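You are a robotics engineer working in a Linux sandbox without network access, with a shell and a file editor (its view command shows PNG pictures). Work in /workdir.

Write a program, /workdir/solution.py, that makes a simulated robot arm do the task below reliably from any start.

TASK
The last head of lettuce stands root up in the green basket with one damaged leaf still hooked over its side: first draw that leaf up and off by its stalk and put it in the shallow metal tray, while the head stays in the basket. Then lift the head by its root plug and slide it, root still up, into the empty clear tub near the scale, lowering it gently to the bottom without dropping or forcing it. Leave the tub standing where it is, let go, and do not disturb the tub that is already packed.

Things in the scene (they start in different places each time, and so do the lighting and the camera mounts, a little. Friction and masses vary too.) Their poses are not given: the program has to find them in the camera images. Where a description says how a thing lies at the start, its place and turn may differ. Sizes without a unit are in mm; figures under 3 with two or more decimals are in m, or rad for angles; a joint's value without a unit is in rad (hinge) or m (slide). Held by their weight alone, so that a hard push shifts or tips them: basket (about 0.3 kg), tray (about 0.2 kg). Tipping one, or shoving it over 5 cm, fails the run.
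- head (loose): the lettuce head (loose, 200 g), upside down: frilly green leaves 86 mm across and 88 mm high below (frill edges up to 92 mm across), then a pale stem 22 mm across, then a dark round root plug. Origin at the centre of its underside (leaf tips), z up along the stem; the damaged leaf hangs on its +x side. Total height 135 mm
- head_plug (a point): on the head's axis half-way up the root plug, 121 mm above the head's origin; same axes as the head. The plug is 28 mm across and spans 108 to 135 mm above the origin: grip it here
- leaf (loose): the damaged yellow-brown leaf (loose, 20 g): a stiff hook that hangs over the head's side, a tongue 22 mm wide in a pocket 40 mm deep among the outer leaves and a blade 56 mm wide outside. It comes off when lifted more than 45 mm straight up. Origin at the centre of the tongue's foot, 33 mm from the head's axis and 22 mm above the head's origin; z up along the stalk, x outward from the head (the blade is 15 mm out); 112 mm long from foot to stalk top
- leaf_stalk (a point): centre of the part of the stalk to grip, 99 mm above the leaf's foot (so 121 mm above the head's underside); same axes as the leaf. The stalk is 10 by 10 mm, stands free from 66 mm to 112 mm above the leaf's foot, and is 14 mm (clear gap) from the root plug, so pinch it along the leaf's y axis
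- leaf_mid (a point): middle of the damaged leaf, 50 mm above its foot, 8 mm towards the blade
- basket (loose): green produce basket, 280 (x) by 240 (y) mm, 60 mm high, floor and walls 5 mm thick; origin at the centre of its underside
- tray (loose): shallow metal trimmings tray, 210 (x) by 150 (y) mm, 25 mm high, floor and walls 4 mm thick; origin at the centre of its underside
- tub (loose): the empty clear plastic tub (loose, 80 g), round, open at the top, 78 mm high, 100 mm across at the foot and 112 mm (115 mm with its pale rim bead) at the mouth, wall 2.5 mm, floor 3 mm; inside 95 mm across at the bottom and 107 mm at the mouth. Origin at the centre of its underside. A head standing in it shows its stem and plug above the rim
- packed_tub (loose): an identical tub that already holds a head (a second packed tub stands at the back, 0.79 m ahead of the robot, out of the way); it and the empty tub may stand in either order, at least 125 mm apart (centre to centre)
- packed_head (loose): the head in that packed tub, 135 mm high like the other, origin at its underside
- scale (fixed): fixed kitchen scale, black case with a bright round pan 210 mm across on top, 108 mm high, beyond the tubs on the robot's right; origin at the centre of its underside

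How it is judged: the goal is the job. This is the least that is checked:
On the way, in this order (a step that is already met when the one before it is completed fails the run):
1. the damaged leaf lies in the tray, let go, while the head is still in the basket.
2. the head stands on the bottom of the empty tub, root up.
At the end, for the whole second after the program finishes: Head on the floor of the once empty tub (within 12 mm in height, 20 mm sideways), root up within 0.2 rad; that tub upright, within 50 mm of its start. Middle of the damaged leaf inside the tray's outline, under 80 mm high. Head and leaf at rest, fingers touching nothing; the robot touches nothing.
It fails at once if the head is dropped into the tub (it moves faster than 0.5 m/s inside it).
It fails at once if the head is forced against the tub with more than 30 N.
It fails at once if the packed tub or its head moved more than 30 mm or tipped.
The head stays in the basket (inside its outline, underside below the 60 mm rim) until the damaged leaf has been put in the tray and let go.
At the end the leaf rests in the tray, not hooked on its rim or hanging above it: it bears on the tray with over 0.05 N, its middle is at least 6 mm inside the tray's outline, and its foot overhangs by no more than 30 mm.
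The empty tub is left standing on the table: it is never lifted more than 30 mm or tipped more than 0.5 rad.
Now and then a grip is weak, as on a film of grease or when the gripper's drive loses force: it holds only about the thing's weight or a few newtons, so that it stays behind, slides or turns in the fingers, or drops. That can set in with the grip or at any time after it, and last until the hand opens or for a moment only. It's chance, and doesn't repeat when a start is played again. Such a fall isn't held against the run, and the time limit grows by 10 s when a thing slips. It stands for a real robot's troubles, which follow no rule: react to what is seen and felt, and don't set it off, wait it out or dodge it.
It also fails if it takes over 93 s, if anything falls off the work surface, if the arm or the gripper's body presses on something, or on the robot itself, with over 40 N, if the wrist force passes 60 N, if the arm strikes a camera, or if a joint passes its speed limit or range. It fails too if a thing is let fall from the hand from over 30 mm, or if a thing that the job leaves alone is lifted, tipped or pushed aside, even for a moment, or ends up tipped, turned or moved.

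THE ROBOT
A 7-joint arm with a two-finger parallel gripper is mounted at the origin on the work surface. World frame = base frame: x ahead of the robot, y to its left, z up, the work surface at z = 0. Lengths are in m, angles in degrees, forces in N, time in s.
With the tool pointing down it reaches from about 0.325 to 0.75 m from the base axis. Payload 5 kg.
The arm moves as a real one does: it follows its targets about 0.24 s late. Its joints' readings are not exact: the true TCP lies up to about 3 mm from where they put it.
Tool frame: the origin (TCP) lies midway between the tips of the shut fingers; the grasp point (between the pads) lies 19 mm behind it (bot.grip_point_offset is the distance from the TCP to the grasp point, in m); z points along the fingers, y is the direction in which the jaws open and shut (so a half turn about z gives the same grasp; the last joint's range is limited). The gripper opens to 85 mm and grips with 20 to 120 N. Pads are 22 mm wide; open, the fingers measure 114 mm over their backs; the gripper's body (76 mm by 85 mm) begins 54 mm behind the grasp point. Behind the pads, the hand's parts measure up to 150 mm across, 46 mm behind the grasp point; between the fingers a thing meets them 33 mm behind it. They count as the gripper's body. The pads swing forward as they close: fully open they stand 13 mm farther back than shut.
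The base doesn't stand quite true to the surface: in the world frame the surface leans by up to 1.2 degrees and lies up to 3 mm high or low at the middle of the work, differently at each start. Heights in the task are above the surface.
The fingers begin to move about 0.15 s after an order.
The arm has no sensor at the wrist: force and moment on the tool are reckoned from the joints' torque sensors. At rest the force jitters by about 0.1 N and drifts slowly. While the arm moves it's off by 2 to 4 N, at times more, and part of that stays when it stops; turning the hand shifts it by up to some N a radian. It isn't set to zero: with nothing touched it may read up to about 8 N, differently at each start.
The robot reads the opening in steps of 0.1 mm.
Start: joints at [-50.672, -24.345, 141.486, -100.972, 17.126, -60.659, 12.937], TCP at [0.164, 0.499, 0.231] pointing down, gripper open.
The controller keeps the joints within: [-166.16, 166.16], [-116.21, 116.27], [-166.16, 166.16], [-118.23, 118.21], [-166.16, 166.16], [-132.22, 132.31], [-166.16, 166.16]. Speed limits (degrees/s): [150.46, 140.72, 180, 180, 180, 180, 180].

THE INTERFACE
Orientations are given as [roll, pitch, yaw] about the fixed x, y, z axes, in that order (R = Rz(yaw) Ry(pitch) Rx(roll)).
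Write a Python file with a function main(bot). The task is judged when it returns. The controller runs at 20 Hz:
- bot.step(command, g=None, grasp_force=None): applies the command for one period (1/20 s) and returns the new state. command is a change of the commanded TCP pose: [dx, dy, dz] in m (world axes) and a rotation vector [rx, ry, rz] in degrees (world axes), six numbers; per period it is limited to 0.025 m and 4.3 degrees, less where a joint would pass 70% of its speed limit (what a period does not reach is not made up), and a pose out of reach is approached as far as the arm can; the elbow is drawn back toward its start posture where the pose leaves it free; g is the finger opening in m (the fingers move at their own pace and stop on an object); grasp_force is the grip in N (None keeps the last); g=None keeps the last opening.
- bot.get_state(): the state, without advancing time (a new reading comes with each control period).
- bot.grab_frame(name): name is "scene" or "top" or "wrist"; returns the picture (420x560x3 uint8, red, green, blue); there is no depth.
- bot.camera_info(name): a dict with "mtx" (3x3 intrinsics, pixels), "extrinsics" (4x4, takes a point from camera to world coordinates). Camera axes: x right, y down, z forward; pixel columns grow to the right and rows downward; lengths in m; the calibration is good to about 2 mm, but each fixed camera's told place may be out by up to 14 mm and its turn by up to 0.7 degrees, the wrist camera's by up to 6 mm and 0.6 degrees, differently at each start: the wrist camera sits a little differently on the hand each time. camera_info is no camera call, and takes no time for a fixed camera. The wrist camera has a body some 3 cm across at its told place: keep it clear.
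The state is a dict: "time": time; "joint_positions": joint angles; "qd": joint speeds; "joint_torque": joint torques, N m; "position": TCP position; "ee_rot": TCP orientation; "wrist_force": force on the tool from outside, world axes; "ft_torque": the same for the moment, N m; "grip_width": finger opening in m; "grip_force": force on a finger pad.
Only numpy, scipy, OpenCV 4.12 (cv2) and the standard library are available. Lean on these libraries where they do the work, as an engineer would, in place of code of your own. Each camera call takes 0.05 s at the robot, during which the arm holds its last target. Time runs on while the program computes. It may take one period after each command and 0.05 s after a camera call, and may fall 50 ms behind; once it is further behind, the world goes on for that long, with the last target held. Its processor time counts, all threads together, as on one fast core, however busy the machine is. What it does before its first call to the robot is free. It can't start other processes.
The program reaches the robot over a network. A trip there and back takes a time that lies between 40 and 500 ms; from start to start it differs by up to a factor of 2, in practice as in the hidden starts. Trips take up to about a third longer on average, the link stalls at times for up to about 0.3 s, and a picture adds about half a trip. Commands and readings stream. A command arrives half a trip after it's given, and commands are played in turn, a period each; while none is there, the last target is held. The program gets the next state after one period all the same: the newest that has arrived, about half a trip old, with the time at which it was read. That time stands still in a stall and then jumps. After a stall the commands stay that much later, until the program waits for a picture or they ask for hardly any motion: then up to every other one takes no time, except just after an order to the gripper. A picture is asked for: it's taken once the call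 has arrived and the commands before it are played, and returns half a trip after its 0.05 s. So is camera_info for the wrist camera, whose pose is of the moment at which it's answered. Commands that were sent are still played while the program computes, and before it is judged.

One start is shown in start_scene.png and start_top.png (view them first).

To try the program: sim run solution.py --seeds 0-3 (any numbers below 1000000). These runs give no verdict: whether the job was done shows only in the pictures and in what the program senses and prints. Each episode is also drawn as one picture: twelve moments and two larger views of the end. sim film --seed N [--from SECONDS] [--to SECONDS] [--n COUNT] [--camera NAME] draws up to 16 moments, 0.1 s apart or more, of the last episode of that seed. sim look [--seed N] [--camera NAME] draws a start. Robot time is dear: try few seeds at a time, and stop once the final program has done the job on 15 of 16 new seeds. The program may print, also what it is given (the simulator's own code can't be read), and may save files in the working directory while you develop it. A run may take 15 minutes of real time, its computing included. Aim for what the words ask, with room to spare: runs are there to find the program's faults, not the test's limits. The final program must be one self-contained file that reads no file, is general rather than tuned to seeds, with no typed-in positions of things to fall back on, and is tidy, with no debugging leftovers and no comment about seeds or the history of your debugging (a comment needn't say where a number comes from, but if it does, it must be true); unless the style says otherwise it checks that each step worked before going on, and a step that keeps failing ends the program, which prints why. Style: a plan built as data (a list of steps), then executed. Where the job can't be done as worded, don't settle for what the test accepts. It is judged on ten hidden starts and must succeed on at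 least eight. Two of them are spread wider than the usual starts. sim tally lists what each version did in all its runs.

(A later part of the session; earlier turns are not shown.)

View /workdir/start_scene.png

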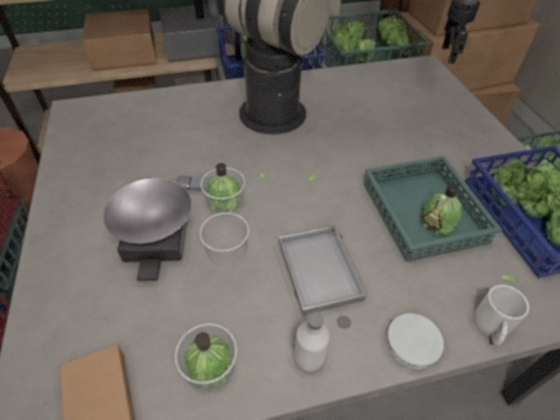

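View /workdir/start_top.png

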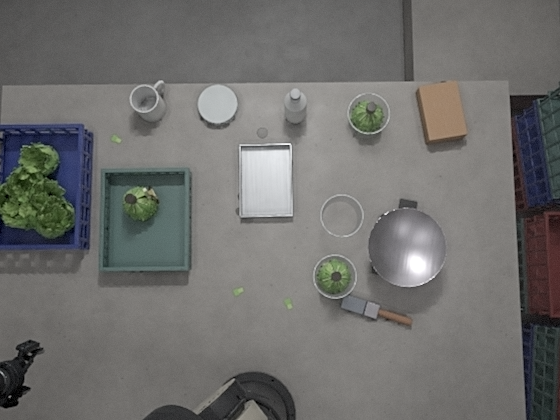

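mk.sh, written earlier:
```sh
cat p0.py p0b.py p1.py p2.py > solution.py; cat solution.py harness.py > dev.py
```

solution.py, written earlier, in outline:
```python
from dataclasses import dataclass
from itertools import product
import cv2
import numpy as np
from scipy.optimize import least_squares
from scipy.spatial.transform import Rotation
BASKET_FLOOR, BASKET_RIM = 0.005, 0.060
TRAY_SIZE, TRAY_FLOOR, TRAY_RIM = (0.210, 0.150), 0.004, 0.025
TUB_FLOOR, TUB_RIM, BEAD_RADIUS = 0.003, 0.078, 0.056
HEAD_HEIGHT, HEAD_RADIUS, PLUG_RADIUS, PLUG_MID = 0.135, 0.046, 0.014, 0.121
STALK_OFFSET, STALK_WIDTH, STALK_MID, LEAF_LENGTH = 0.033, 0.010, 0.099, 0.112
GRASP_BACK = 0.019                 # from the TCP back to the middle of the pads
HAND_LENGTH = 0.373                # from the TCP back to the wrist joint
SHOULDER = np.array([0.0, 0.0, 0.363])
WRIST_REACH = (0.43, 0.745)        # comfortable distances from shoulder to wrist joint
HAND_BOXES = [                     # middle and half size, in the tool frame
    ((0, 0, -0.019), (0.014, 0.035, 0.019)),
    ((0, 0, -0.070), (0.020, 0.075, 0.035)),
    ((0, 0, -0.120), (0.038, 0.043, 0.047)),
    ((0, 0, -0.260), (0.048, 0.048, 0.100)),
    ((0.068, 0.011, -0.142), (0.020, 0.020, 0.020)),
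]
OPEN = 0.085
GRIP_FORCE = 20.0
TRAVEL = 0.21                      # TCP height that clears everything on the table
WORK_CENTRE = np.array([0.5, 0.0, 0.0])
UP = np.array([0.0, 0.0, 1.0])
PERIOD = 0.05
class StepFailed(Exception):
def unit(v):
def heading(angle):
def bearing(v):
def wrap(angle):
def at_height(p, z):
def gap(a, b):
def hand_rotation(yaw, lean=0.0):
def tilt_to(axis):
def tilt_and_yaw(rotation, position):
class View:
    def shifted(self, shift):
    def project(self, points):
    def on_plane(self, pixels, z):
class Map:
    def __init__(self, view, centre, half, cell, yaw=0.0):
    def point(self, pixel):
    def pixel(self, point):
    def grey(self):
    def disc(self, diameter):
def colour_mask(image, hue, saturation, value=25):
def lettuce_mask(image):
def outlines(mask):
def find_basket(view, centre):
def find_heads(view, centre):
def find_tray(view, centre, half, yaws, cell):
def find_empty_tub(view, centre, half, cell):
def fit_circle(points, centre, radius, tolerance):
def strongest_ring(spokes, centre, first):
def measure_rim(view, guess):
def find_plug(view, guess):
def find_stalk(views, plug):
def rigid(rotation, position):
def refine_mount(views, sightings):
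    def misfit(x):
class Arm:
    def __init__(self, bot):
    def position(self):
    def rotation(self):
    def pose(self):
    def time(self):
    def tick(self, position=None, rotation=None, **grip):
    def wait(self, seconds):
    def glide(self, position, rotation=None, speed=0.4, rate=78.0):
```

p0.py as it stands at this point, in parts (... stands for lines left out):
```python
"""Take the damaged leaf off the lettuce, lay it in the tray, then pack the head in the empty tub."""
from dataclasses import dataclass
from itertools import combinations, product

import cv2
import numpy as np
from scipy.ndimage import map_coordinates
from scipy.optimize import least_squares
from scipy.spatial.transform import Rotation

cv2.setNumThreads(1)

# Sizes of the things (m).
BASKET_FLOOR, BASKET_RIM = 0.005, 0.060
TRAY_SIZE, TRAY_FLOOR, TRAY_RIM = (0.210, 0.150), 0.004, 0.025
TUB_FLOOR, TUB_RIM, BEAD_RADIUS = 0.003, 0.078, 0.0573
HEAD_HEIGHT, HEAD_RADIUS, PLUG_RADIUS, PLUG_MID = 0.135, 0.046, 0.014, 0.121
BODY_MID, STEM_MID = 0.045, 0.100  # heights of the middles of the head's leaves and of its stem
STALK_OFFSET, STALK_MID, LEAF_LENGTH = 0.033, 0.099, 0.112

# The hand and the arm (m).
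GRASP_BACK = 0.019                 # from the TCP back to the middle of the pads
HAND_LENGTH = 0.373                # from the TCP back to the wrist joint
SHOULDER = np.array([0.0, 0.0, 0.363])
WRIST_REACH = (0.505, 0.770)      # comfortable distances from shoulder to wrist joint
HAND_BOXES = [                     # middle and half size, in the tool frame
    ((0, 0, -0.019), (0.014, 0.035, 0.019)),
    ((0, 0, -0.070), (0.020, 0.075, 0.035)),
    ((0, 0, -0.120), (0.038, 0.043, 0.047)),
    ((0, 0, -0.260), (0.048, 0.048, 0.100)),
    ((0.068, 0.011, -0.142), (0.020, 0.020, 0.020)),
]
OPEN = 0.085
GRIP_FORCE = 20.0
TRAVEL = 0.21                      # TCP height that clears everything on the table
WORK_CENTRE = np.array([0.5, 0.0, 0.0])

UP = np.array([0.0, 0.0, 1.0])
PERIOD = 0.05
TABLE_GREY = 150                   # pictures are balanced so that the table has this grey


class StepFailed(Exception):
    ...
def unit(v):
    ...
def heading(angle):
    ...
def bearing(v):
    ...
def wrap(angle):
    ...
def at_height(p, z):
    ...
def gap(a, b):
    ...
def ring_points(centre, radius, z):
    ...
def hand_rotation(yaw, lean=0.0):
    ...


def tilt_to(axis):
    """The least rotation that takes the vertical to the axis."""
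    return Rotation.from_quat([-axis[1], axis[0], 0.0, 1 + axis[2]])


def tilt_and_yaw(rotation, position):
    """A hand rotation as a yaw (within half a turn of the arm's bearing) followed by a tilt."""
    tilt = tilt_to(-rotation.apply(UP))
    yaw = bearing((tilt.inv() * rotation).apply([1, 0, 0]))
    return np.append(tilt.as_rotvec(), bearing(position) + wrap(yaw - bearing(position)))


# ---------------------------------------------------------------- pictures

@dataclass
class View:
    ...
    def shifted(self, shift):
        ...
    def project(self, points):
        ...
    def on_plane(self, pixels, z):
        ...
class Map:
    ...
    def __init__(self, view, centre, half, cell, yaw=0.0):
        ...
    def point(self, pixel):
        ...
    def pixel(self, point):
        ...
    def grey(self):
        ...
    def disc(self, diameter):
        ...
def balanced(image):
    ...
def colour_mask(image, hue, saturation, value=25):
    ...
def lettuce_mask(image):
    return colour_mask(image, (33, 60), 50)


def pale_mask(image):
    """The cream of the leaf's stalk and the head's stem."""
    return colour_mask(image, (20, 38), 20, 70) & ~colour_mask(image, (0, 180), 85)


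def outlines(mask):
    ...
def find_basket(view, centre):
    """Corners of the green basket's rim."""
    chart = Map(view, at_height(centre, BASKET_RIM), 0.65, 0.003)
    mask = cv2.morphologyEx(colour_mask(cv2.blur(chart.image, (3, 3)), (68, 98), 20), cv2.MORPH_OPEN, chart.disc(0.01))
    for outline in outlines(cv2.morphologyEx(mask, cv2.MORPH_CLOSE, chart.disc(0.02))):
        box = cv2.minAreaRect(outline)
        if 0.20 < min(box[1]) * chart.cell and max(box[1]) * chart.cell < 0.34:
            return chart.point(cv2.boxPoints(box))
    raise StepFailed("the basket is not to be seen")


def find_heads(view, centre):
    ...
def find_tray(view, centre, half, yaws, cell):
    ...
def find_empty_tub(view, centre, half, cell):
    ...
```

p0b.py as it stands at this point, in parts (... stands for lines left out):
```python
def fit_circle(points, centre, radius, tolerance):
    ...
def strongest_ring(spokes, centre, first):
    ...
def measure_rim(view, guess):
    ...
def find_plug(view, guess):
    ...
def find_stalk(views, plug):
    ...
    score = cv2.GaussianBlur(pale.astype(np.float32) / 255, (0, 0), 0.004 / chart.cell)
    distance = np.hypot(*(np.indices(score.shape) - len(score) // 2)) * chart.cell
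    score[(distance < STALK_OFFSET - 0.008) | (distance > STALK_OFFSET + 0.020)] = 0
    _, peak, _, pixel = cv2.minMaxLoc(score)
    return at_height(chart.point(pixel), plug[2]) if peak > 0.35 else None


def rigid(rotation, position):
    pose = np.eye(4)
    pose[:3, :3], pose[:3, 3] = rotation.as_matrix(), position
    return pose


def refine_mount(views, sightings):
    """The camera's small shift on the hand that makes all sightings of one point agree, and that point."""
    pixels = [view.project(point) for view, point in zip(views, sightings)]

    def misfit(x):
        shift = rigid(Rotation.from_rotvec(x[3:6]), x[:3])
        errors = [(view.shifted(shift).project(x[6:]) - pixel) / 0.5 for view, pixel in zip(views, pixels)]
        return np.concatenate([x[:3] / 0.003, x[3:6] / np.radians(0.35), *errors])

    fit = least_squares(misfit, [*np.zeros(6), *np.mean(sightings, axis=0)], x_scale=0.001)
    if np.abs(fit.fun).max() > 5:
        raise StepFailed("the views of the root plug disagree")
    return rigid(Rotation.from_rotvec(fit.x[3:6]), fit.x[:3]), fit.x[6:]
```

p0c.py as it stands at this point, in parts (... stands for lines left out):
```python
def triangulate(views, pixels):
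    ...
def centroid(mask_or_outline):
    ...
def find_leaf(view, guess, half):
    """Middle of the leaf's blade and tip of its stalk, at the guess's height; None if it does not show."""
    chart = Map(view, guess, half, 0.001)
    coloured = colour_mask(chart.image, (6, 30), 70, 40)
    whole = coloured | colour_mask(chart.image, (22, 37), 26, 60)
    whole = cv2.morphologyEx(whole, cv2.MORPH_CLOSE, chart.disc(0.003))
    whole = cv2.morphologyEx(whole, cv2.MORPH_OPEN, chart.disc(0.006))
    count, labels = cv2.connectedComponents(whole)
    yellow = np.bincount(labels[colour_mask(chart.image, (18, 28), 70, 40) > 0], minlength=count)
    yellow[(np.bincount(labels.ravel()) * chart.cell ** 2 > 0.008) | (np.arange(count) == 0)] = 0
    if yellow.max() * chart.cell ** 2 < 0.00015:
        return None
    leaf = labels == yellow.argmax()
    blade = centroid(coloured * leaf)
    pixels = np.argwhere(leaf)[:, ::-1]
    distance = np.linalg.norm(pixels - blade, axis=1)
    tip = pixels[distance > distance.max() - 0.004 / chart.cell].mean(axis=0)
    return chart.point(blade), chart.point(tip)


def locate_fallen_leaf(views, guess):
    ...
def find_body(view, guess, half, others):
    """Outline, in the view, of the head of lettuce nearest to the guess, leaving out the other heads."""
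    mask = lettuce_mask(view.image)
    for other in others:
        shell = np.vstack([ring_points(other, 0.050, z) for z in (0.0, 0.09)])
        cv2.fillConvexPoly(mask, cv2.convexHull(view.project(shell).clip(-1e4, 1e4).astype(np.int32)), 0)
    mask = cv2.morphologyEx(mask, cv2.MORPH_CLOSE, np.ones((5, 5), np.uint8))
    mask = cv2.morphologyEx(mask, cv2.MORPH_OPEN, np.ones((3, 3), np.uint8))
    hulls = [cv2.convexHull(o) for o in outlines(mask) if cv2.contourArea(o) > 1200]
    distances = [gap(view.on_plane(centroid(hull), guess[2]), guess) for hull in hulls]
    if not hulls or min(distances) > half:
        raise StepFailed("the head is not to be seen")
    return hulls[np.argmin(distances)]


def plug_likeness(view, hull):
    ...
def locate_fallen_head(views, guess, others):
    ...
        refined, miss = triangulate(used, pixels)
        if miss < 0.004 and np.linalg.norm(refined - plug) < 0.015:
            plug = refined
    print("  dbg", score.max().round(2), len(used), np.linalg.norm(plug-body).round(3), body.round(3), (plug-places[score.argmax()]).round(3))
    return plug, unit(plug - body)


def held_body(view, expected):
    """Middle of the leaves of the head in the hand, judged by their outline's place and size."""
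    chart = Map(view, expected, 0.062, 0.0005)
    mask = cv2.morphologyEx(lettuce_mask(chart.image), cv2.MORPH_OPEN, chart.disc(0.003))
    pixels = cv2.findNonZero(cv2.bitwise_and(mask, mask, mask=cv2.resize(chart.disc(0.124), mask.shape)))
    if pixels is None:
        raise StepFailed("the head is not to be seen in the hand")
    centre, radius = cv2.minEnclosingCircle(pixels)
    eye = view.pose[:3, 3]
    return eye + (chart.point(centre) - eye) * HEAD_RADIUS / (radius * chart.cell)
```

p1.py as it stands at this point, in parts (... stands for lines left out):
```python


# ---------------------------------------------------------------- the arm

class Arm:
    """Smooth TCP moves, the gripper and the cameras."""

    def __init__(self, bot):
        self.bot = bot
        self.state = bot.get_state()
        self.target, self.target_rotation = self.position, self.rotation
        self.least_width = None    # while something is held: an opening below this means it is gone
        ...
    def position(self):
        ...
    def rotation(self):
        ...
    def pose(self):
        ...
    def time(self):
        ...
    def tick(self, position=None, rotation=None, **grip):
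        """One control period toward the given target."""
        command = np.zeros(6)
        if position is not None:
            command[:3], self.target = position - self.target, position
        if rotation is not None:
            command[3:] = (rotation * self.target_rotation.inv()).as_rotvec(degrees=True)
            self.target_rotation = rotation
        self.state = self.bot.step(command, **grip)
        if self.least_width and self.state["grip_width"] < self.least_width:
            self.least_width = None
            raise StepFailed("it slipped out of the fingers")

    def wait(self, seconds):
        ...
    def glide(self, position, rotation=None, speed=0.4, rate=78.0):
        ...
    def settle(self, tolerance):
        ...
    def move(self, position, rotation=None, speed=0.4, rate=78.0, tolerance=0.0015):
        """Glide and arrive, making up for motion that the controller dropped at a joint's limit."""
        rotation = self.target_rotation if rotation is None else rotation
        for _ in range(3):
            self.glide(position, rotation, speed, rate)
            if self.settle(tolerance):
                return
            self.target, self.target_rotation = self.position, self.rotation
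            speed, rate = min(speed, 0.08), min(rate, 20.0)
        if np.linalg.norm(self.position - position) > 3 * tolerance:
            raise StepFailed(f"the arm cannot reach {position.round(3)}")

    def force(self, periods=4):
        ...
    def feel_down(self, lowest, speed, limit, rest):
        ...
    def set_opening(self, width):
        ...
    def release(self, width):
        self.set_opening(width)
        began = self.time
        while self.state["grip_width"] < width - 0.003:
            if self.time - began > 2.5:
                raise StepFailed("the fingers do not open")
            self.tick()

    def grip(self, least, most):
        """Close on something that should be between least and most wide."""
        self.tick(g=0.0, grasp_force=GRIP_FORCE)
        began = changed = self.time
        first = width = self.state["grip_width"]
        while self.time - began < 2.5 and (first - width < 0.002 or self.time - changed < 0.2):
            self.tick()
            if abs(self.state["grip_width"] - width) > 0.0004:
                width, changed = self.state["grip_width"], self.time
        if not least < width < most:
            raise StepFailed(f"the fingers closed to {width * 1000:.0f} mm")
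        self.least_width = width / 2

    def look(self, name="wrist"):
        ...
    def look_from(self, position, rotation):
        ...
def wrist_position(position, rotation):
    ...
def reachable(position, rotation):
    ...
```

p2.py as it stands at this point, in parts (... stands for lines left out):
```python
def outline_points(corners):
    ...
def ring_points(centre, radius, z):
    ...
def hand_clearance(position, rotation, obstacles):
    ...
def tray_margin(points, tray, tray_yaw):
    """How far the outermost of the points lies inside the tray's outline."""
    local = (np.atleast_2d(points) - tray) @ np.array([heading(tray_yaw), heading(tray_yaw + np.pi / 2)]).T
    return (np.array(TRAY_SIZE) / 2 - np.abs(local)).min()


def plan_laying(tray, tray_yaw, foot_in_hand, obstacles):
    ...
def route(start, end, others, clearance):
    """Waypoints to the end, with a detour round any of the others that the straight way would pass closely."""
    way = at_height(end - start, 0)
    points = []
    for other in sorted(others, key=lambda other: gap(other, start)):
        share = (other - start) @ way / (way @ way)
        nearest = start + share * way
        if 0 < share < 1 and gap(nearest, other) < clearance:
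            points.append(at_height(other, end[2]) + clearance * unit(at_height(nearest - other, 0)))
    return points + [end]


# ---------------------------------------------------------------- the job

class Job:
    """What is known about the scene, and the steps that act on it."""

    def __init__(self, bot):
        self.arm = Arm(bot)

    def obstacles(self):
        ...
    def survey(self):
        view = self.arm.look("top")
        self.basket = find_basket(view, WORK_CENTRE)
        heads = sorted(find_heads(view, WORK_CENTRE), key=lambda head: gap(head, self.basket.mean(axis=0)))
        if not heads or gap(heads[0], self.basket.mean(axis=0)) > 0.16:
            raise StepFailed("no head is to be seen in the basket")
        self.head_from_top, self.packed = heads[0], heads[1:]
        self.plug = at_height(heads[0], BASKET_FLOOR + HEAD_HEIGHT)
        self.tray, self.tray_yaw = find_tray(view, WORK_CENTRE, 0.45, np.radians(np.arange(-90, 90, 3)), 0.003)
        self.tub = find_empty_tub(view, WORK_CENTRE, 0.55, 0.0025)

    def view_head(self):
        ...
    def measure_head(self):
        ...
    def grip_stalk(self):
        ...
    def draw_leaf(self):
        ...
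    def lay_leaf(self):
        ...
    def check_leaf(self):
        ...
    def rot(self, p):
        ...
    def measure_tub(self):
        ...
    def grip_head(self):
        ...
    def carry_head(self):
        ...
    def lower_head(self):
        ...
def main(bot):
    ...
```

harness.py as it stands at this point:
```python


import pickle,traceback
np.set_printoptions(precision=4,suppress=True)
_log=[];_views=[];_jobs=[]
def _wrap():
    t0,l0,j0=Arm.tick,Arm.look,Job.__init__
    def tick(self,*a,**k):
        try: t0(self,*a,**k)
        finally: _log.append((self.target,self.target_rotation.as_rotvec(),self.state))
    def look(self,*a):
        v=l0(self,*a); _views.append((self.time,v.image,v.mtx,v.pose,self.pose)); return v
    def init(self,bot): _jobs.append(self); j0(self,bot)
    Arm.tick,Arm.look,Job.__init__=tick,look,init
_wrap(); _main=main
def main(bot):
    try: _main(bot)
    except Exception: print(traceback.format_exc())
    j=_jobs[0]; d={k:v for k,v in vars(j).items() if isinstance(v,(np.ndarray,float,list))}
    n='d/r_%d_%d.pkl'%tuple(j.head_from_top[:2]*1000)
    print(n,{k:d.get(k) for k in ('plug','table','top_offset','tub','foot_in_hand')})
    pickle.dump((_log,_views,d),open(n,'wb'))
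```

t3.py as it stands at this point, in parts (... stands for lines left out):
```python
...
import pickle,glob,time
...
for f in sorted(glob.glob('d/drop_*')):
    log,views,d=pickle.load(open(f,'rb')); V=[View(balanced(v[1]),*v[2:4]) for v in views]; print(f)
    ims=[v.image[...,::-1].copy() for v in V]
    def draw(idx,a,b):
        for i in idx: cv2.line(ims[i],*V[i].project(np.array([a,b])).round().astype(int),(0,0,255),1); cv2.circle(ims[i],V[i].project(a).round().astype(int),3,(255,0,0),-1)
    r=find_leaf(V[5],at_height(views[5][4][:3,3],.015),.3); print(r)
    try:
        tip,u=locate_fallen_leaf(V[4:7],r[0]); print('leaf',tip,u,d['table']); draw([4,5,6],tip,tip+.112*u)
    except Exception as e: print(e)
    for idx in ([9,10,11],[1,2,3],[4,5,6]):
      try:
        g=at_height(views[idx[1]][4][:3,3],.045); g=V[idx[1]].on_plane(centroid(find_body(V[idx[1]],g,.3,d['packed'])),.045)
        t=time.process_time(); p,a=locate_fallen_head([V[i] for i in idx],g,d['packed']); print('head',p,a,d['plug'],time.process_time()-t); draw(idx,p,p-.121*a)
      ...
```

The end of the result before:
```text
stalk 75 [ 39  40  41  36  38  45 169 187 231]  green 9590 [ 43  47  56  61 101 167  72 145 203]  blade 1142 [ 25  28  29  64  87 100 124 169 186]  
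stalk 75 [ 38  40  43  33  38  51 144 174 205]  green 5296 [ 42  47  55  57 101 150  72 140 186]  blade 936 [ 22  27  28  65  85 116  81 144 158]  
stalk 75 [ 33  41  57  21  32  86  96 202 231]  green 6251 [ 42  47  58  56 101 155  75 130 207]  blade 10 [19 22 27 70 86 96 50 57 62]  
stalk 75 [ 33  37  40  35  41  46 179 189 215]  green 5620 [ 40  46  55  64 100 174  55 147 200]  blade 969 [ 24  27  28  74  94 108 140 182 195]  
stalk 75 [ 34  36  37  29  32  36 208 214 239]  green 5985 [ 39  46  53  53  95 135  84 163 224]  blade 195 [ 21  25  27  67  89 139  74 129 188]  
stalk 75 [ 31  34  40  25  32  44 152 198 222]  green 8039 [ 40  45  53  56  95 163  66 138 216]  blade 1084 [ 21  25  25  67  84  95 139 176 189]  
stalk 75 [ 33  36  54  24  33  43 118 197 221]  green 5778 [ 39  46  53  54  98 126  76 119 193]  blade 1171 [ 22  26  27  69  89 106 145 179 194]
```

```bash
cd /workdir; python3 - <<'E'
s=open('p0.py').read()
s=s.replace("return colour_mask(image, (20, 38), 20, 70) & ~colour_mask(image, (0, 180), 85)","return cv2.inRange(cv2.cvtColor(image, cv2.COLOR_RGB2HSV), (22, 18, 70), (48, 66, 255))")
s=s.replace("The cream of the leaf's stalk and the head's stem.","The cream of the leaf's stalk.")
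s=s.replace("colour_mask(image, (33, 60), 50)","colour_mask(image, (36, 62), 50)")
s=s.replace("BODY_MID, STEM_MID = 0.045, 0.100  # heights of the middles of the head's leaves and of its stem","BODY_MID, BODY_WAIST = 0.045, 0.055  # heights of the head's leaves: their middle, their outline from above")
a=s.index("# The hand and the arm"); b=s.index("UP = np")
s=s[:a]+'''# The hand and the arm (m).
GRASP_BACK = 0.019                   # from the TCP back to the middle of the pads
HAND_LENGTH = 0.373                  # from the TCP back to the wrist joint
SHOULDER = np.array([0.0, 0.0, 0.363])
WRIST_REACH = (0.505, 0.770)         # distances from shoulder to wrist joint that suit the elbow
OPEN, STALK_OPENING, PLUG_OPENING = 0.085, 0.036, 0.054
GRIP_FORCE = 20.0

# The job.
WORK_CENTRE = np.array([0.5, 0.0, 0.0])
TRAVEL = 0.19                        # TCP height that clears everything in the work area
PLUG_GRASP = 0.123                   # height on the head at which it is held
PLUG_LEAN = np.radians(22)           # a leaning hand keeps joint 1 off its limit over the tubs
MAX_FAILURES = 3                     # of any one step

'''+s[b:]
s=s.replace("from itertools import combinations, product","from itertools import combinations, product\nfrom typing import Callable, NamedTuple").replace("from dataclasses import dataclass","from collections import Counter\nfrom dataclasses import dataclass")
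s=s.replace('''def tilt_and_yaw(rotation, position):
    """A hand rotation as a yaw (within half a turn of the arm's bearing) followed by a tilt."""
    tilt = tilt_to(-rotation.apply(UP))
    yaw = bearing((tilt.inv() * rotation).apply([1, 0, 0]))
    return np.append(tilt.as_rotvec(), bearing(position) + wrap(yaw - bearing(position)))
''','''def rigid(rotation, position):
    matrix = np.eye(4)
    matrix[:3, :3], matrix[:3, 3] = rotation.as_matrix(), position
    return matrix


def arc(start, end, share):
    """The point part of the way from start to end, swinging round the robot's base."""
    radius, angle, z = (a + share * (b - a) for a, b in
                        zip(*((np.hypot(p[0], p[1]), bearing(p), p[2]) for p in (start, end))))
    return radius * heading(angle) + z * UP


class Pose(NamedTuple):
    """A pose of the TCP."""
    position: np.ndarray
    rotation: Rotation

    @classmethod
    def holding(cls, point, rotation):
        """The pose that has the point between the pads."""
        return cls(point + GRASP_BACK * rotation.apply(UP), rotation)

    @property
    def fingers(self):
        return self.rotation.apply(UP)

    @property
    def grasp(self):
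        return self.position - GRASP_BACK * self.fingers

    @property
    def wrist(self):
        """The wrist joint, seen from the shoulder."""
        return self.position - HAND_LENGTH * self.fingers - SHOULDER

    @property
    def angles(self):
        """The rotation as a tilt (rotation vector) and a yaw within half a turn of the arm's bearing."""
        tilt = tilt_to(-self.fingers)
        yaw = bearing((tilt.inv() * self.rotation).apply([1, 0, 0]))
        return np.append(tilt.as_rotvec(), bearing(self.position) + wrap(yaw - bearing(self.position)))

    def moved(self, offset):
        return Pose(self.position + offset, self.rotation)

    def at_height(self, z):
        return Pose(at_height(self.position, z), self.rotation)

    def local(self, points):
        return self.rotation.inv().apply(points - self.position)
''')
s=s.replace("(68, 98), 20)","(68, 98), 22)")
open('p0.py','w').write(s)
s=open('p0b.py').read()
a=s.index("def rigid"); b=s.index("def refine_mount"); s=s[:a]+s[b:]
open('p0b.py','w').write(s)
s=open('p0c.py').read()
s=s.replace("colour_mask(chart.image, (6, 30), 70, 40)","colour_mask(chart.image, (3, 33), 62, 35)").replace("coloured | colour_mask(chart.image, (22, 37), 26, 60)","coloured | pale_mask(chart.image)").replace("colour_mask(chart.image, (18, 28), 70, 40)","colour_mask(chart.image, (20, 32), 66, 50)")
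s=s.replace("def held_body","def measure_body").replace("Middle of the leaves of the head in the hand, judged by their outline's place and size.","Centre of an upright head's outline from above; its height follows from its apparent size.").replace("the head is not to be seen in the hand","the head is not where it should be")
open('p0c.py','w').write(s)
E
cat > p1.py <<'E'


# ---------------------------------------------------------------- the arm

class Arm:
    """Smooth TCP moves, the gripper and the cameras."""

    def __init__(self, bot):
        self.bot = bot
        self.state = bot.get_state()
        self.target = self.pose
        self.held_width = None
        told = bot.camera_info("wrist")
        self.wrist_mtx = np.array(told["mtx"])
        self.mount = np.linalg.inv(self.matrix) @ told["extrinsics"]

    @property
    def position(self):
        return np.array(self.state["position"])

    @property
    def pose(self):
        return Pose(self.position, Rotation.from_euler("xyz", self.state["ee_rot"], degrees=True))

    @property
    def matrix(self):
        return rigid(self.pose.rotation, self.position)

    @property
    def time(self):
        return self.state["time"]

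    def tick(self, target=None, **grip):
        """One control period toward the target, watching that whatever is held is still there."""
        command = np.zeros(6)
        if target is not None:
            command[:3] = target.position - self.target.position
            command[3:] = (target.rotation * self.target.rotation.inv()).as_rotvec(degrees=True)
            self.target = target
        self.state = self.bot.step(command, **grip)
        if self.held_width and self.state["grip_width"] < self.held_width / 2:
            self.held_width = None
            raise StepFailed("it slipped out of the fingers")

    def glide(self, goal, speed=0.4, rate=78.0):
        """Send a smooth move with the given top speed (m/s) and rate of turn (degrees/s)."""
        start, angles = self.target.position, self.target.angles
        turn = goal.angles - angles
        distance, angle = np.linalg.norm(goal.position - start), np.degrees(np.linalg.norm(turn))
        seconds = max(np.pi / 2 * max(distance / speed, angle / rate), 2.0 * np.sqrt(distance))
        for phase in np.linspace(0, np.pi, int(seconds / PERIOD) + 2)[1:]:
            share = (1 - np.cos(phase)) / 2
            *tilt, yaw = angles + share * turn
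            self.tick(Pose(arc(start, goal.position, share), Rotation.from_rotvec(tilt) * hand_rotation(yaw)))

    def settle(self, tolerance):
        """Wait for the arm to reach its target. If it comes to rest elsewhere, that becomes the target."""
        began = moved = self.time
        anchor = self.position
        while True:
            twist = (self.pose.rotation * self.target.rotation.inv()).magnitude()
            if np.linalg.norm(self.position - self.target.position) < tolerance and twist < 6 * tolerance:
                return True
            if np.linalg.norm(self.position - anchor) > 0.001:
                anchor, moved = self.position, self.time
            if self.time - began > 3.0 or (self.time - began > 1.3 and self.time - moved > 0.35):
                self.target = self.pose
                return False
            self.tick()

    def move(self, goal, speed=0.4, rate=78.0, tolerance=0.0015):
        """Glide and arrive, making up for motion that the controller dropped at a joint's limit."""
        for _ in range(2):
            self.glide(goal, speed, rate)
            if self.settle(tolerance):
                return
            speed, rate = min(speed, 0.1), min(rate, 30.0)
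        if np.linalg.norm(self.position - goal.position) > tolerance + 0.002:
            raise StepFailed(f"the arm cannot reach {goal.position.round(3)}")

    def upward_force(self):
        readings = []
        for _ in range(4):
            self.tick()
            readings.append(self.state["wrist_force"][2])
        return np.mean(readings)

    def feel_down(self, lowest, speed, limit, ease=0.0):
        """Lower the hand until something pushes back with limit newtons, then ease off; True if it did.

        The target never leads the arm by more than a short time's travel, so a stalled link cannot
        drive the hand into what it touches."""
        rest, lead = self.upward_force(), 0.0004 + 0.7 * speed
        deadline = self.time + 2.0 + 1.5 * (self.position[2] - lowest) / speed
        while self.position[2] > lowest + 0.001 and self.time < deadline:
            if self.state["wrist_force"][2] - rest > limit:
                self.glide(self.target.at_height(max(self.position[2], self.target.position[2]) + ease))
                return True
            height = self.target.position[2]
            self.tick(self.target.at_height(min(height, max(lowest, height - speed * PERIOD,
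                                                            self.position[2] - lead))))
        return False

    def set_opening(self, width):
        self.held_width = None
        self.tick(g=width)

    def release(self, width):
        self.set_opening(width)
        began = self.time
        while self.state["grip_width"] < width - 0.003:
            if self.time - began > 2.5:
                raise StepFailed("the fingers do not open")
            self.tick()

    def grip(self, least, most, force=GRIP_FORCE):
        """Close on something that should be between least and most wide."""
        self.tick(g=0.0, grasp_force=force)
        began = changed = self.time
        first = width = self.state["grip_width"]
        while self.time - began < 2.5 and (first - width < 0.002 or self.time - changed < 0.2):
            self.tick()
            if abs(self.state["grip_width"] - width) > 0.0004:
                width, changed = self.state["grip_width"], self.time
        if not least < width < most:
            raise StepFailed(f"the fingers closed to {width * 1000:.0f} mm")
        self.held_width = width

    def look(self, name="wrist"):
        image = balanced(self.bot.grab_frame(name))
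        self.state = self.bot.get_state()
        if name == "wrist":
            return View(image, self.wrist_mtx, self.matrix @ self.mount)
        told = self.bot.camera_info(name)
        return View(image, np.array(told["mtx"]), np.array(told["extrinsics"]))

    def look_from(self, pose):
        """A wrist picture from the pose, or from as near to it as the arm reaches."""
        wrist = pose.wrist
        nearest, farthest = np.sqrt(np.square(WRIST_REACH) - wrist[2] ** 2)
        radius = np.hypot(*wrist[:2])
        self.glide(pose.moved((np.clip(radius, nearest, farthest) - radius) * heading(bearing(wrist))))
        self.settle(0.003)
        return self.look()
E
cat > p2.py <<'E'


# ---------------------------------------------------------------- choosing poses

class Option(NamedTuple):
    """A pose to work in, how far the hand must be able to rise from it, and how little it is liked."""
    cost: float
    pose: Pose
    rise: float = 0.09


def reach_excess(pose):
    """How far (m, roughly) the pose takes the elbow, joint 1 or joint 7 past their comfortable ranges."""
    wrist = pose.wrist
    distance = np.linalg.norm(wrist)
    least_bearing = np.radians(np.interp(np.hypot(*wrist[:2]), [0.45, 0.75], [-40, -19]))
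    twist = bearing(wrist) - pose.angles[3]
    return max(0.0, WRIST_REACH[0] - distance, distance - WRIST_REACH[1], 0.5 * (least_bearing - bearing(wrist)),
               0.3 * (twist - np.radians(135)), 0.3 * (np.radians(-135) - twist))


def hand_clearance(pose, opening, obstacles):
    """Least distance from the obstacle points to boxes round fingers, knuckles, body, camera and arm."""
    boxes = [((0, 0, -0.019), (0.012, opening / 2 + 0.012, 0.019)),
             ((0, 0, -0.049), (0.018, opening / 2 + 0.028, 0.011)),
             ((0, 0, -0.083), (0.020, 0.075, 0.023)),
             ((0, 0, -0.120), (0.038, 0.043, 0.047)),
             ((0.068, 0.011, -0.142), (0.020, 0.020, 0.020)),
             ((0, 0, -0.235), (0.048, 0.048, 0.070)),
             ((0, 0, -0.380), (0.100, 0.100, 0.080))]
    local = pose.local(obstacles)
    return min(np.linalg.norm(np.maximum(np.abs(local - middle) - half, 0), axis=1).min() for middle, half in boxes)


def choose(options, opening, obstacles):
    """The best liked pose, counting strained reach and scant clearance against it."""
    best_cost, best = np.inf, None
    for cost, pose, rise in sorted(options, key=lambda option: option.cost):
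        if cost >= best_cost:
            break
        excess = max(reach_excess(pose), reach_excess(pose.moved(rise * UP)))
        cost += 60 * excess
        if excess < 0.06 and cost < best_cost:
            clearance = hand_clearance(pose, opening, obstacles)
            cost += 100 * max(0.0, 0.018 - clearance)
            if clearance > 0.001 and cost < best_cost:
                best_cost, best = cost, pose
    if best is None:
        raise StepFailed("no pose is both within reach and clear")
    return best


def standing_stalk_grips(grasp, outward):
    for (rank, lean), flip in product(enumerate((-8, 0, -16, -24, 8, -32, 16)), (0, 1)):
        rotation = hand_rotation(bearing(outward), np.radians(lean)) * Rotation.from_rotvec(flip * np.pi * UP)
        yield Option(0.05 * rank + flip, Pose.holding(grasp, rotation))


def fallen_stalk_grips(tip, along, floor):
    """Grips with the fingertips just past the stalk, or just over the floor."""
    for inset, flip, skew, lean in product((0.016, 0.028, 0.008), (0, 180), (0, -20, 20), (0, -15, 15, -30, 30)):
        point = tip + inset * along
        rotation = hand_rotation(bearing(along) + np.radians(flip + skew), np.radians(lean))
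        position = at_height(point, max(point[2] - 0.012, floor + 0.003))
        yield Option(abs(inset - 0.016) * 20 + abs(skew) / 50 + abs(lean) / 60, Pose(position, rotation), 0.14)


def tray_margin(points, tray, tray_yaw):
    """How far the outermost of the points lies inside the tray's outline."""
    local = (np.atleast_2d(points) - tray) @ np.array([heading(tray_yaw), heading(tray_yaw + np.pi / 2)]).T
    return (np.array(TRAY_SIZE) / 2 - np.abs(local)).min()


def leaf_layings(floor, tray_yaw, leaf_in_hand):
    """Poses that bring the leaf down on the tray's floor, the flatter and the farther from its walls the better."""
    for yaw, lean in product(np.arange(-150, 151, 10), (55, 48, 40, 30, 15, 0, -15, -30, -45)):
        rotation = hand_rotation(np.radians(yaw), np.radians(lean))
        foot, tip = rotation.apply(leaf_in_hand)
        lowest = min(foot[2] - 0.006, tip[2] - 0.006, -0.013)
        along = unit(at_height(foot - tip, 0))
        for slide in (0.0, -0.025, 0.025):
            landing = floor + slide * heading(tray_yaw) + 0.050 * along
            margin = min(tray_margin([landing, landing - LEAF_LENGTH * along], floor, tray_yaw), 0.025)
            fall = (foot[2] + tip[2]) / 2 - lowest
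            cost = 30 * fall - 10 * margin + 2 * abs(slide) + abs(yaw + 105) / 400 + 0.3 * (lean < 0)
            yield Option(cost, Pose(landing - at_height(foot, lowest), rotation))


def upright_head_holds(base):
    """Holds on the plug of a head standing on base, with the hand leaning across the arm."""
    for turn in range(55, 126, 5):
        rotation = hand_rotation(bearing(base) - np.radians(turn), PLUG_LEAN)
        yield Option(abs(turn - 90) / 100, Pose.holding(base + PLUG_GRASP * UP, rotation), 0.11)


def fallen_head_grips(plug, axis, floor):
    """Grips with the jaws square to the head's axis, the more nearly along it the better."""
    for spin, lean in product(range(0, 360, 15), (0, -20, 20, -35, 35, -50, 50, -65, 65, -80, 80)):
        pose = Pose.holding(plug, tilt_to(axis) * hand_rotation(np.radians(spin), np.radians(lean)))
        jaws_slope = abs(pose.rotation.apply([0, 1, 0])[2])
        if pose.fingers[2] < -0.45 and pose.position[2] - 0.045 * jaws_slope > floor + 0.012:
            yield Option(abs(lean) / 90 + jaws_slope + 0.8 * (1 + pose.fingers[2]), pose, 0.24 - plug[2])


def head_standings(spots, lean, present):
    """Poses that stand a head, held at that lean to its axis, on one of the spots."""
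    for (rank, spot), yaw in product(enumerate(spots), np.radians(np.arange(-150, 181, 15))):
        pose = Pose.holding(spot + PLUG_MID * UP, hand_rotation(yaw, np.clip(lean, -1.2, 1.2)))
        yield Option(0.1 * rank + 0.2 * np.linalg.norm(pose.angles - present.angles), pose)


def detours(start, end, others, clearance):
    """Points to pass through so as to keep clear of the others on the way from start to end."""
    way = np.array([arc(start, end, share) for share in np.linspace(0, 1, 40)])
    points = []
    for other in sorted(others, key=lambda other: gap(other, start)):
        nearest = np.argmin([gap(point, other) for point in way])
        if 0 < nearest < len(way) - 1 and gap(way[nearest], other) < clearance:
            side = clearance * unit(at_height(way[nearest] - other, 0))
            if np.hypot(*(other + side)[:2]) < 0.42:
                side = -side
            points.append(other + side)
    return points


def wall_points(corners, heights):
    """Points along a closed outline, at each of the heights."""
    line = np.concatenate([np.linspace(a, b, int(gap(a, b) / 0.015) + 2)
                           for a, b in zip(corners, np.roll(corners, 1, axis=0))])
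    return np.concatenate([line * [1, 1, 0] + z * UP for z in heights])


# ---------------------------------------------------------------- the job

class Job:
    """What is known about the scene, and the steps that act on it."""

    def __init__(self, bot):
        self.arm = Arm(bot)
        self.leaf_at = "head"      # head, lost, fallen, hand or tray
        self.head_at = "standing"  # standing, lost, fallen, hand or tub
        self.tub_measured = False
        self.tray_disturbed = False
        self.last_seen = None      # where to begin looking for what was lost

    # ---- the scene

    def floor_at(self, point):
        """Height of whatever flat floor lies under the point."""
        height = self.table
        if self.tub_measured:
            share = np.clip(gap(point, self.head_start) / gap(self.tub, self.head_start), 0, 1)
            height += share * (self.tub[2] - TUB_RIM - self.table)
        if self.in_basket(point):
            return height + BASKET_FLOOR
        return height + TRAY_FLOOR * (tray_margin(point, self.tray, self.tray_yaw) > 0)

    def in_basket(self, point):
        return cv2.pointPolygonTest(self.basket[:, :2].astype(np.float32), point[:2].tolist(), False) > 0

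    def obstacles(self, head=True):
        """Points on the things in the work area, and on a fence that stands for the clutter beyond it."""
        along, across = (size / 2 * heading(self.tray_yaw + a) for size, a in zip(TRAY_SIZE, (0, np.pi / 2)))
        tray = self.tray + np.array([along + across, along - across, -along - across, across - along])
        points = [wall_points(self.basket, (0.03, BASKET_RIM)), wall_points(tray, (TRAY_RIM,)),
                  ring_points(self.tub, BEAD_RADIUS, TUB_RIM)]
        for other in self.packed:
            points += [ring_points(other, BEAD_RADIUS, TUB_RIM), ring_points(other, PLUG_RADIUS, HEAD_HEIGHT + 0.005)]
        if head:
            points += [ring_points(self.plug, HEAD_RADIUS, z) for z in (0.04, 0.08)]
            points.append(ring_points(self.plug, PLUG_RADIUS, HEAD_HEIGHT + BASKET_FLOOR))
        hull = cv2.convexHull(np.concatenate([ring_points(p, 0.07, 0)[:, :2] for p in (*self.basket, *tray, self.tub)])
                              .astype(np.float32))[:, 0]
        fence = wall_points(np.pad(hull, ((0, 0), (0, 1))), (0.08, 0.15))
        points.append(fence[np.hypot(fence[:, 0], fence[:, 1]) > 0.66])
        return np.concatenate(points) + self.table * UP

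    def survey(self):
        view = self.arm.look("top")
        self.basket = find_basket(view, WORK_CENTRE)
        heads = sorted(find_heads(view, WORK_CENTRE), key=lambda head: gap(head, self.basket.mean(axis=0)))
        if not heads or not self.in_basket(heads[0]):
            raise StepFailed("no head is to be seen in the basket")
        self.head_start, self.packed = heads[0], heads[1:]
        self.plug = at_height(heads[0], BASKET_FLOOR + HEAD_HEIGHT)
        self.tray, self.tray_yaw = find_tray(view, WORK_CENTRE, 0.45, np.radians(np.arange(-90, 90, 3)), 0.003)
        self.tub = find_empty_tub(view, WORK_CENTRE, 0.55, 0.0025)

    def view_plug(self):
        """Three wrist views round the plug of the standing head, and where it shows in each."""
        views, sightings = [], []
        for turn, back in ((70, 0.065), (45, 0.0), (-50, 0.0)):
            guess = sightings[-1] if sightings else self.plug
            yaw = bearing(self.plug) + np.radians(turn)
            views.append(self.arm.look_from(Pose(at_height(guess, TRAVEL) - back * heading(yaw), hand_rotation(yaw))))
            sightings.append(find_plug(views[-1], guess))
        return views, sightings

    def measure_head(self):
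        """Find plug and stalk, and use the plug to correct the wrist camera's mount and the top view."""
        views, sightings = self.view_plug()
        shift, plug = refine_mount(views, sightings)
        self.stalk = find_stalk([view.shifted(shift) for view in views], plug)
        if self.stalk is None or abs(plug[2] - self.plug[2]) > 0.025:
            raise StepFailed("the leaf's stalk is not to be seen beside the plug")
        self.arm.mount = self.arm.mount @ shift
        offset = at_height(plug - self.plug, 0)
        self.plug, self.table = plug, plug[2] - HEAD_HEIGHT - BASKET_FLOOR
        self.basket, self.tray, self.tub = (p + offset for p in (self.basket, self.tray, self.tub))
        self.packed = [p + offset for p in self.packed]

    def look_down_on(self, point, height=TRAVEL, back=0.045, outward=0.0):
        yaw = bearing(point) - np.radians(95)
        position = at_height(point, self.table + height) - back * heading(yaw) + outward * heading(bearing(point))
        return self.arm.look_from(Pose(position, hand_rotation(yaw)))

    def views_across(self, point):
        """Three views of something on the table, from places far enough apart to give its height."""
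        middle = np.clip(np.hypot(*point[:2]), 0.52, 0.66) - np.hypot(*point[:2])
        return [self.look_down_on(point, 0.21, back, middle + outward)
                for back, outward in ((0.03, -0.065), (0.085, 0.0), (0.03, 0.065))]

    def measure_tray(self):
        view = self.look_down_on(self.tray)
        turns = np.radians(np.arange(-12, 13) if self.tray_disturbed else np.arange(-4, 5))
        self.tray, self.tray_yaw = find_tray(view, at_height(self.tray, 0), 0.16, self.tray_yaw + turns, 0.0015)
        return view

    def measure_tub(self):
        hold = choose(upright_head_holds(at_height(self.tub, self.table)), PLUG_OPENING, self.obstacles(False))
        self.tub = measure_rim(self.arm.look_from(hold.at_height(self.table + 0.18)), self.tub)
        if abs(self.tub[2] - TUB_RIM - self.table) > 0.025:
            raise StepFailed("the tub's rim is not at the height of a standing tub")
        self.tub_measured = True

    def withdraw(self):
        """Open the hand and take it up, clear of everything."""
        arm = self.arm
        if arm.target.position[2] < self.table + TRAVEL - 0.02:
            arm.release(min(arm.state["grip_width"] + 0.02, OPEN))
            arm.glide(arm.target.at_height(self.table + TRAVEL), speed=0.2)
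        arm.set_opening(OPEN)

    # ---- the leaf

    def grip_stalk(self):
        arm = self.arm
        outward = unit(self.stalk - self.plug)
        foot = self.plug + STALK_OFFSET * outward - LEAF_LENGTH * UP
        grasp = foot + (self.stalk - foot) * STALK_MID / LEAF_LENGTH
        pose = choose(standing_stalk_grips(grasp, outward), STALK_OPENING, self.obstacles(False))
        self.leaf_in_hand = pose.local(np.array([foot, self.stalk]))
        arm.set_opening(STALK_OPENING)
        arm.move(pose.moved(0.06 * UP), tolerance=0.006)
        arm.move(pose, speed=0.10)
        arm.grip(0.006, 0.016)
        self.leaf_at = "hand"

    def grip_fallen_stalk(self):
        arm = self.arm
        tip, along = self.fallen_leaf
        floor = self.floor_at(tip)
        pose = choose(fallen_stalk_grips(tip, along, floor), STALK_OPENING, self.obstacles(self.head_at == "standing"))
        arm.set_opening(STALK_OPENING)
        arm.move(pose.at_height(max(pose.position[2] + 0.06, TRAVEL - 0.02)), tolerance=0.006)
        arm.move(pose.at_height(max(pose.position[2], floor + 0.011)), speed=0.15)
        if pose.position[2] < floor + 0.007:
            arm.feel_down(floor - 0.008, 0.002, 3.0, ease=0.003)
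            arm.settle(0.001)
        self.leaf_in_hand = arm.target.local(np.array([tip + LEAF_LENGTH * along, tip]))
        arm.grip(0.006, 0.020)
        self.leaf_at = "hand"

    def draw_leaf(self):
        arm = self.arm
        arm.glide(arm.target.moved(0.055 * UP), speed=0.09)
        arm.glide(arm.target.at_height(self.table + TRAVEL + 0.01))

    def lay_leaf(self):
        arm = self.arm
        self.measure_tray()
        floor = at_height(self.tray, self.floor_at(self.tray))
        pose = choose(leaf_layings(floor, self.tray_yaw, self.leaf_in_hand), STALK_OPENING,
                      self.obstacles(self.head_at == "standing"))
        arm.glide(pose.moved(0.09 * UP), rate=60)
        arm.move(pose.moved(0.028 * UP), tolerance=0.003)
        arm.feel_down(pose.position[2] - 0.004, 0.025, 4.5)
        arm.release(STALK_OPENING)
        arm.glide(arm.target.moved(0.09 * UP))
        arm.set_opening(OPEN)

    def leaf_lies_in_tray(self):
        view = self.measure_tray()
        seen = find_leaf(view, at_height(self.tray, self.table + 0.015), 0.2)
        if seen is None:
            return False
        blade, tip = seen
        return (tray_margin(tip, self.tray, self.tray_yaw) > 0.0
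                and tray_margin(blade, self.tray, self.tray_yaw) > 0.018)

    def check_leaf(self):
        if not self.leaf_lies_in_tray():
            raise StepFailed("the leaf does not lie within the tray")
        self.leaf_at, self.tray_disturbed = "tray", False

    def search_for_leaf(self):
        for spot in (self.last_seen, self.tray, self.plug):
            seen = find_leaf(self.look_down_on(spot, 0.26), at_height(spot, self.table + 0.02), 0.22)
            if seen:
                return seen
        raise StepFailed("the leaf is not to be seen")

    def leaf_hangs_on_head(self):
        views, sightings = self.view_plug()
        self.plug = np.mean(sightings, axis=0)
        self.stalk = find_stalk(views, self.plug)
        return self.stalk is not None

    def seek_leaf(self):
        self.withdraw()
        by_head = self.head_at == "standing" and gap(self.last_seen, self.plug) < 0.07
        if by_head and self.leaf_hangs_on_head():
            self.leaf_at = "head"
            return
        blade, tip = self.search_for_leaf()
        if tray_margin([blade, tip], self.tray, self.tray_yaw) > -0.01 and self.leaf_lies_in_tray():
            self.leaf_at = "tray"
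            return
        self.last_seen = (blade + tip) / 2
        self.fallen_leaf = locate_fallen_leaf(self.views_across(self.last_seen), self.last_seen)
        self.leaf_at = "fallen"

    def lose_leaf(self):
        if self.leaf_at != "lost":
            self.leaf_at, self.last_seen = "lost", self.arm.position

    # ---- the head

    def hold_over(self, base):
        return choose(upright_head_holds(base), PLUG_OPENING, self.obstacles(False))

    def sight_upright_head(self, view, guess):
        """The top of the plug of a head that stands upright near the guess, and the height of its outline."""
        plug = find_plug(view, guess)
        waist = plug - (HEAD_HEIGHT - BODY_WAIST) * UP
        body = measure_body(view, waist)
        if gap(view.on_plane(view.project(body), waist[2]), plug) > 0.011:
            raise StepFailed("the head does not stand upright")
        return plug, body[2]

    def grip_plug(self):
        arm = self.arm
        hold = self.hold_over(self.plug - HEAD_HEIGHT * UP)
        self.plug, _ = self.sight_upright_head(arm.look_from(hold.moved(0.07 * UP)), self.plug)
        pose = Pose.holding(self.plug - (HEAD_HEIGHT - PLUG_GRASP) * UP, hold.rotation)
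        arm.set_opening(PLUG_OPENING)
        arm.move(pose.moved(0.05 * UP), tolerance=0.01)
        arm.move(pose, speed=0.10)
        arm.grip(0.023, 0.033)
        self.head_at = "hand"

    def lift_head(self):
        arm = self.arm
        start = arm.target
        arm.glide(start.at_height(max(start.position[2], self.tub[2] + 0.035) + 0.10), speed=0.15)
        if arm.state["grip_force"] < GRIP_FORCE / 2:
            arm.move(start.moved(0.004 * UP), speed=0.12)
            arm.release(PLUG_OPENING)
            raise StepFailed("the grip went weak, so the head was put back")

    def carry_head(self):
        arm = self.arm
        base = self.tub - (TUB_RIM - TUB_FLOOR) * UP
        self.seat = self.hold_over(base)
        for point in detours(arm.target.grasp, base, self.packed, 0.11):
            arm.glide(self.hold_over(at_height(point, base[2] + 0.10)), speed=0.3)
        arm.move(self.seat.moved(0.10 * UP), speed=0.3)

    def sight_held_head(self):
        """Where the outline of the head is, from the grasp point; it shows any slide or turn in the fingers."""
        view = self.arm.look()
        grasp = self.arm.pose.grasp
        return measure_body(view, grasp - (PLUG_GRASP - BODY_WAIST) * UP) - grasp

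    def lower_head(self):
        arm = self.arm
        hang = self.sight_held_head()
        print("  dbg hang", hang * 1000)
        if gap(hang, [0, 0]) > 0.003:
            self.seat = Pose.holding(self.seat.grasp, tilt_to(-unit(hang)).inv() * self.seat.rotation)
            arm.move(self.seat.moved(0.10 * UP))
        for stop in (0.025, 0.005):
            slid = max(0.0, np.linalg.norm(hang) - (PLUG_GRASP - BODY_WAIST) - 0.002)
            if arm.feel_down(self.seat.position[2] + slid + stop, 0.05 if stop > 0.01 else 0.03, 8.0):
                arm.move(self.seat.moved(0.10 * UP), speed=0.1)
                raise StepFailed("the head caught on the tub")
            if stop > 0.01:
                hang = self.sight_held_head()
                print("  dbg hang", hang * 1000)
        touched = arm.feel_down(self.seat.position[2] - 0.012, 0.0015, 3.0, ease=0.001)
        print("  dbg touch", touched, (arm.position - self.seat.position) * 1000)
        arm.release(PLUG_OPENING + 0.006)
        arm.glide(arm.target.moved(0.075 * UP), speed=0.15)
        arm.set_opening(OPEN)

    def check_head(self):
        top = self.tub + (HEAD_HEIGHT + TUB_FLOOR - TUB_RIM) * UP
        plug, waist = self.sight_upright_head(self.arm.look_from(self.arm.target), top)
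        sunk = waist - (top[2] - HEAD_HEIGHT + BODY_WAIST)
        print("  dbg final", (plug - top) * 1000, sunk * 1000)
        if gap(plug, top) > 0.035 or sunk > 0.02:
            raise StepFailed("the head does not stand in the tub")
        self.head_at = "tub"

    def search_for_head(self):
        for spot in (self.last_seen, self.tray, self.head_start):
            view = self.look_down_on(spot, 0.26)
            guess = at_height(spot, self.table + BODY_MID)
            try:
                return view.on_plane(centroid(find_body(view, guess, 0.2, self.packed)), guess[2])
            except StepFailed:
                continue
        raise StepFailed("the head is not to be seen")

    def seek_head(self):
        self.withdraw()
        self.last_seen = body = self.search_for_head()
        plug, axis = self.fallen_head = locate_fallen_head(self.views_across(body), body, self.packed)
        self.tray_disturbed |= tray_margin(body, self.tray, self.tray_yaw) > -0.1
        in_tub = gap(body, self.tub) < 0.04 and plug[2] < self.tub[2] + 0.075
        upright = axis[2] > np.cos(np.radians(10))
        if upright and in_tub:
            self.head_at = "tub"
            return
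        self.plug = at_height(plug, self.floor_at(plug) + HEAD_HEIGHT)
        self.head_at = "standing" if upright and abs(plug[2] - self.plug[2]) < 0.025 else "fallen"
        self.tub_measured &= gap(body, self.tub) > 0.16

    def grip_fallen_head(self):
        arm = self.arm
        plug, axis = self.fallen_head
        pose = choose(fallen_head_grips(plug, axis, self.floor_at(plug)), PLUG_OPENING, self.obstacles(False))
        before = pose.moved(-0.045 * pose.fingers)
        arm.set_opening(PLUG_OPENING)
        arm.glide(before.at_height(max(before.position[2], TRAVEL - 0.02)), rate=70)
        arm.move(before, speed=0.25, tolerance=0.006)
        arm.move(pose, speed=0.10)
        arm.grip(0.019, 0.036, force=2 * GRIP_FORCE)
        axis_in_hand = pose.rotation.inv().apply(axis)
        self.head_lean = np.arctan2(axis_in_hand[0], -axis_in_hand[2])
        self.head_at = "hand"

    def stand_head(self):
        """Turn the head root up and stand it on the basket's floor, to be taken from there as at first."""
        arm = self.arm
        middle = self.basket.mean(axis=0)
        spots = [middle, *(middle + 0.28 * (corner - middle) for corner in self.basket)]
        spots = [at_height(spot, self.floor_at(spot) + 0.010) for spot in spots]
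        pose = choose(head_standings(spots, self.head_lean, arm.target), PLUG_OPENING, self.obstacles(False))
        arm.glide(arm.target.at_height(self.table + 0.22), speed=0.25)
        arm.move(pose.moved(0.09 * UP), speed=0.3, rate=70, tolerance=0.008)
        arm.move(pose, speed=0.15, tolerance=0.002)
        arm.release(OPEN - 0.015)
        arm.glide(pose.moved(0.05 * UP - 0.04 * pose.fingers), speed=0.2)
        arm.set_opening(OPEN)
        self.plug = at_height(pose.grasp, self.floor_at(pose.grasp) + HEAD_HEIGHT)
        self.head_at = "standing"

    def lose_head(self):
        if self.head_at != "lost":
            self.head_at, self.last_seen = "lost", self.arm.position


# ---------------------------------------------------------------- the plan

class Step(NamedTuple):
    """A step is passed over unless it is due. If it fails with the hand empty, `lose` notes what
    has to be looked for and the plan resumes at `resume`; otherwise the step is tried again."""
    name: str
    action: Callable
    due: Callable = lambda job: True
    lose: Callable = None
    resume: str = None


LEAF = dict(lose=Job.lose_leaf, resume="look for the leaf")
HEAD = dict(lose=Job.lose_head, resume="look for the head")

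PLAN = [
    Step("survey the table", Job.survey),
    Step("measure the head and the stalk", Job.measure_head),
    Step("look for the leaf", Job.seek_leaf, lambda job: job.leaf_at == "lost", **LEAF),
    Step("grip the stalk", Job.grip_stalk, lambda job: job.leaf_at == "head", **LEAF),
    Step("grip the fallen leaf", Job.grip_fallen_stalk, lambda job: job.leaf_at == "fallen", **LEAF),
    Step("draw the leaf up", Job.draw_leaf, lambda job: job.leaf_at == "hand", **LEAF),
    Step("lay the leaf in the tray", Job.lay_leaf, lambda job: job.leaf_at == "hand", **LEAF),
    Step("check the leaf", Job.check_leaf, lambda job: job.leaf_at == "hand", **LEAF),
    Step("look for the head", Job.seek_head, lambda job: job.head_at == "lost", **HEAD),
    Step("grip the fallen head", Job.grip_fallen_head, lambda job: job.head_at == "fallen", **HEAD),
    Step("stand the head up", Job.stand_head, lambda job: job.head_at == "hand", **HEAD),
    Step("measure the tub", Job.measure_tub, lambda job: job.head_at == "standing" and not job.tub_measured),
    Step("grip the plug", Job.grip_plug, lambda job: job.head_at == "standing", **HEAD),
    Step("lift the head", Job.lift_head, lambda job: job.head_at == "hand", **HEAD),
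    Step("carry the head to the tub", Job.carry_head, lambda job: job.head_at == "hand", **HEAD),
    Step("lower the head and let go", Job.lower_head, lambda job: job.head_at == "hand", **HEAD),
    Step("check the head", Job.check_head, lambda job: job.head_at == "hand", **HEAD),
    Step("check the leaf again", Job.check_leaf, lambda job: job.tray_disturbed, **LEAF),
]


def execute(plan, job):
    names = [step.name for step in plan]
    failures = Counter()
    index = 0
    while index < len(plan):
        step = plan[index]
        try:
            if step.due(job):
                step.action(job)
                print(f"{job.arm.time:5.1f} s  {step.name}: done")
            index += 1
        except StepFailed as reason:
            print(f"{job.arm.time:5.1f} s  {step.name}: failed, {reason}")
            failures[step.name] += 1
            if failures[step.name] == MAX_FAILURES:
                print(f"Giving up: '{step.name}' keeps failing ({reason}).")
                return
            if step.lose and not job.arm.held_width:
                step.lose(job)
                index = names.index(step.resume)
    print("The leaf lies in the tray and the head stands in the tub.")


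def main(bot):
    execute(PLAN, Job(bot))
E
cat > harness.py <<'E'


import pickle,traceback
np.set_printoptions(precision=3,suppress=True)
_log=[];_views=[];_jobs=[]
def _wrap():
    t0,l0,j0,c0=Arm.tick,Arm.look,Job.__init__,choose
    def tick(self,*a,**k):
        try: t0(self,*a,**k)
        finally: _log.append((self.target.position,self.target.rotation.as_rotvec(),self.state))
    def look(self,*a):
        v=l0(self,*a); _views.append((self.time,v.image,v.mtx,v.pose,self.matrix)); return v
    def init(self,bot): _jobs.append(self); j0(self,bot)
    Arm.tick,Arm.look,Job.__init__=tick,look,init
_wrap(); _main=main
def main(bot):
    try: _main(bot)
    except Exception: print(traceback.format_exc())
    j=_jobs[0]; d={k:v for k,v in vars(j).items() if isinstance(v,(np.ndarray,float,list)) or k.startswith('fallen')}
    n='d/r_%d_%d.pkl'%tuple(j.head_start[:2]*1000)
    q=np.array([x[2]['joint_positions'] for x in _log])
    print(n,'qmin',q.min(0).round(),'qmax',q.max(0).round(),{k:d.get(k) for k in ('table','tub','fallen_leaf','fallen_head') if k in d})
    pickle.dump((_log,_views,d),open(n,'wb'))
E
sed -i 's/cat p0.py p0b.py p1.py/cat p0.py p0b.py p0c.py p1.py/' mk.sh; sh mk.sh; python3 t3.py | grep leaf; python3 -c "import solution"
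```

```text
leaf [ 0.753  0.115 -0.001] [-0.976 -0.166  0.141] -0.007045229557559231
leaf [0.445 0.063 0.023] [ 0.965 -0.223  0.142] 0.0013933631688595226
Traceback (most recent call last):
  File "/workdir/t3.py", line 24, in <module>
    v=View(balanced(views[i][1]),*views[i][2:4]); H=views[i][4]; g=H[:3,3]-.019*H[:3,2]; print(f,(held_body(v,g-.06*UP)-g)*1e3)
                                                                                                  ^^^^^^^^^
NameError: name 'held_body' is not defined. Did you mean: 'find_body'?
```

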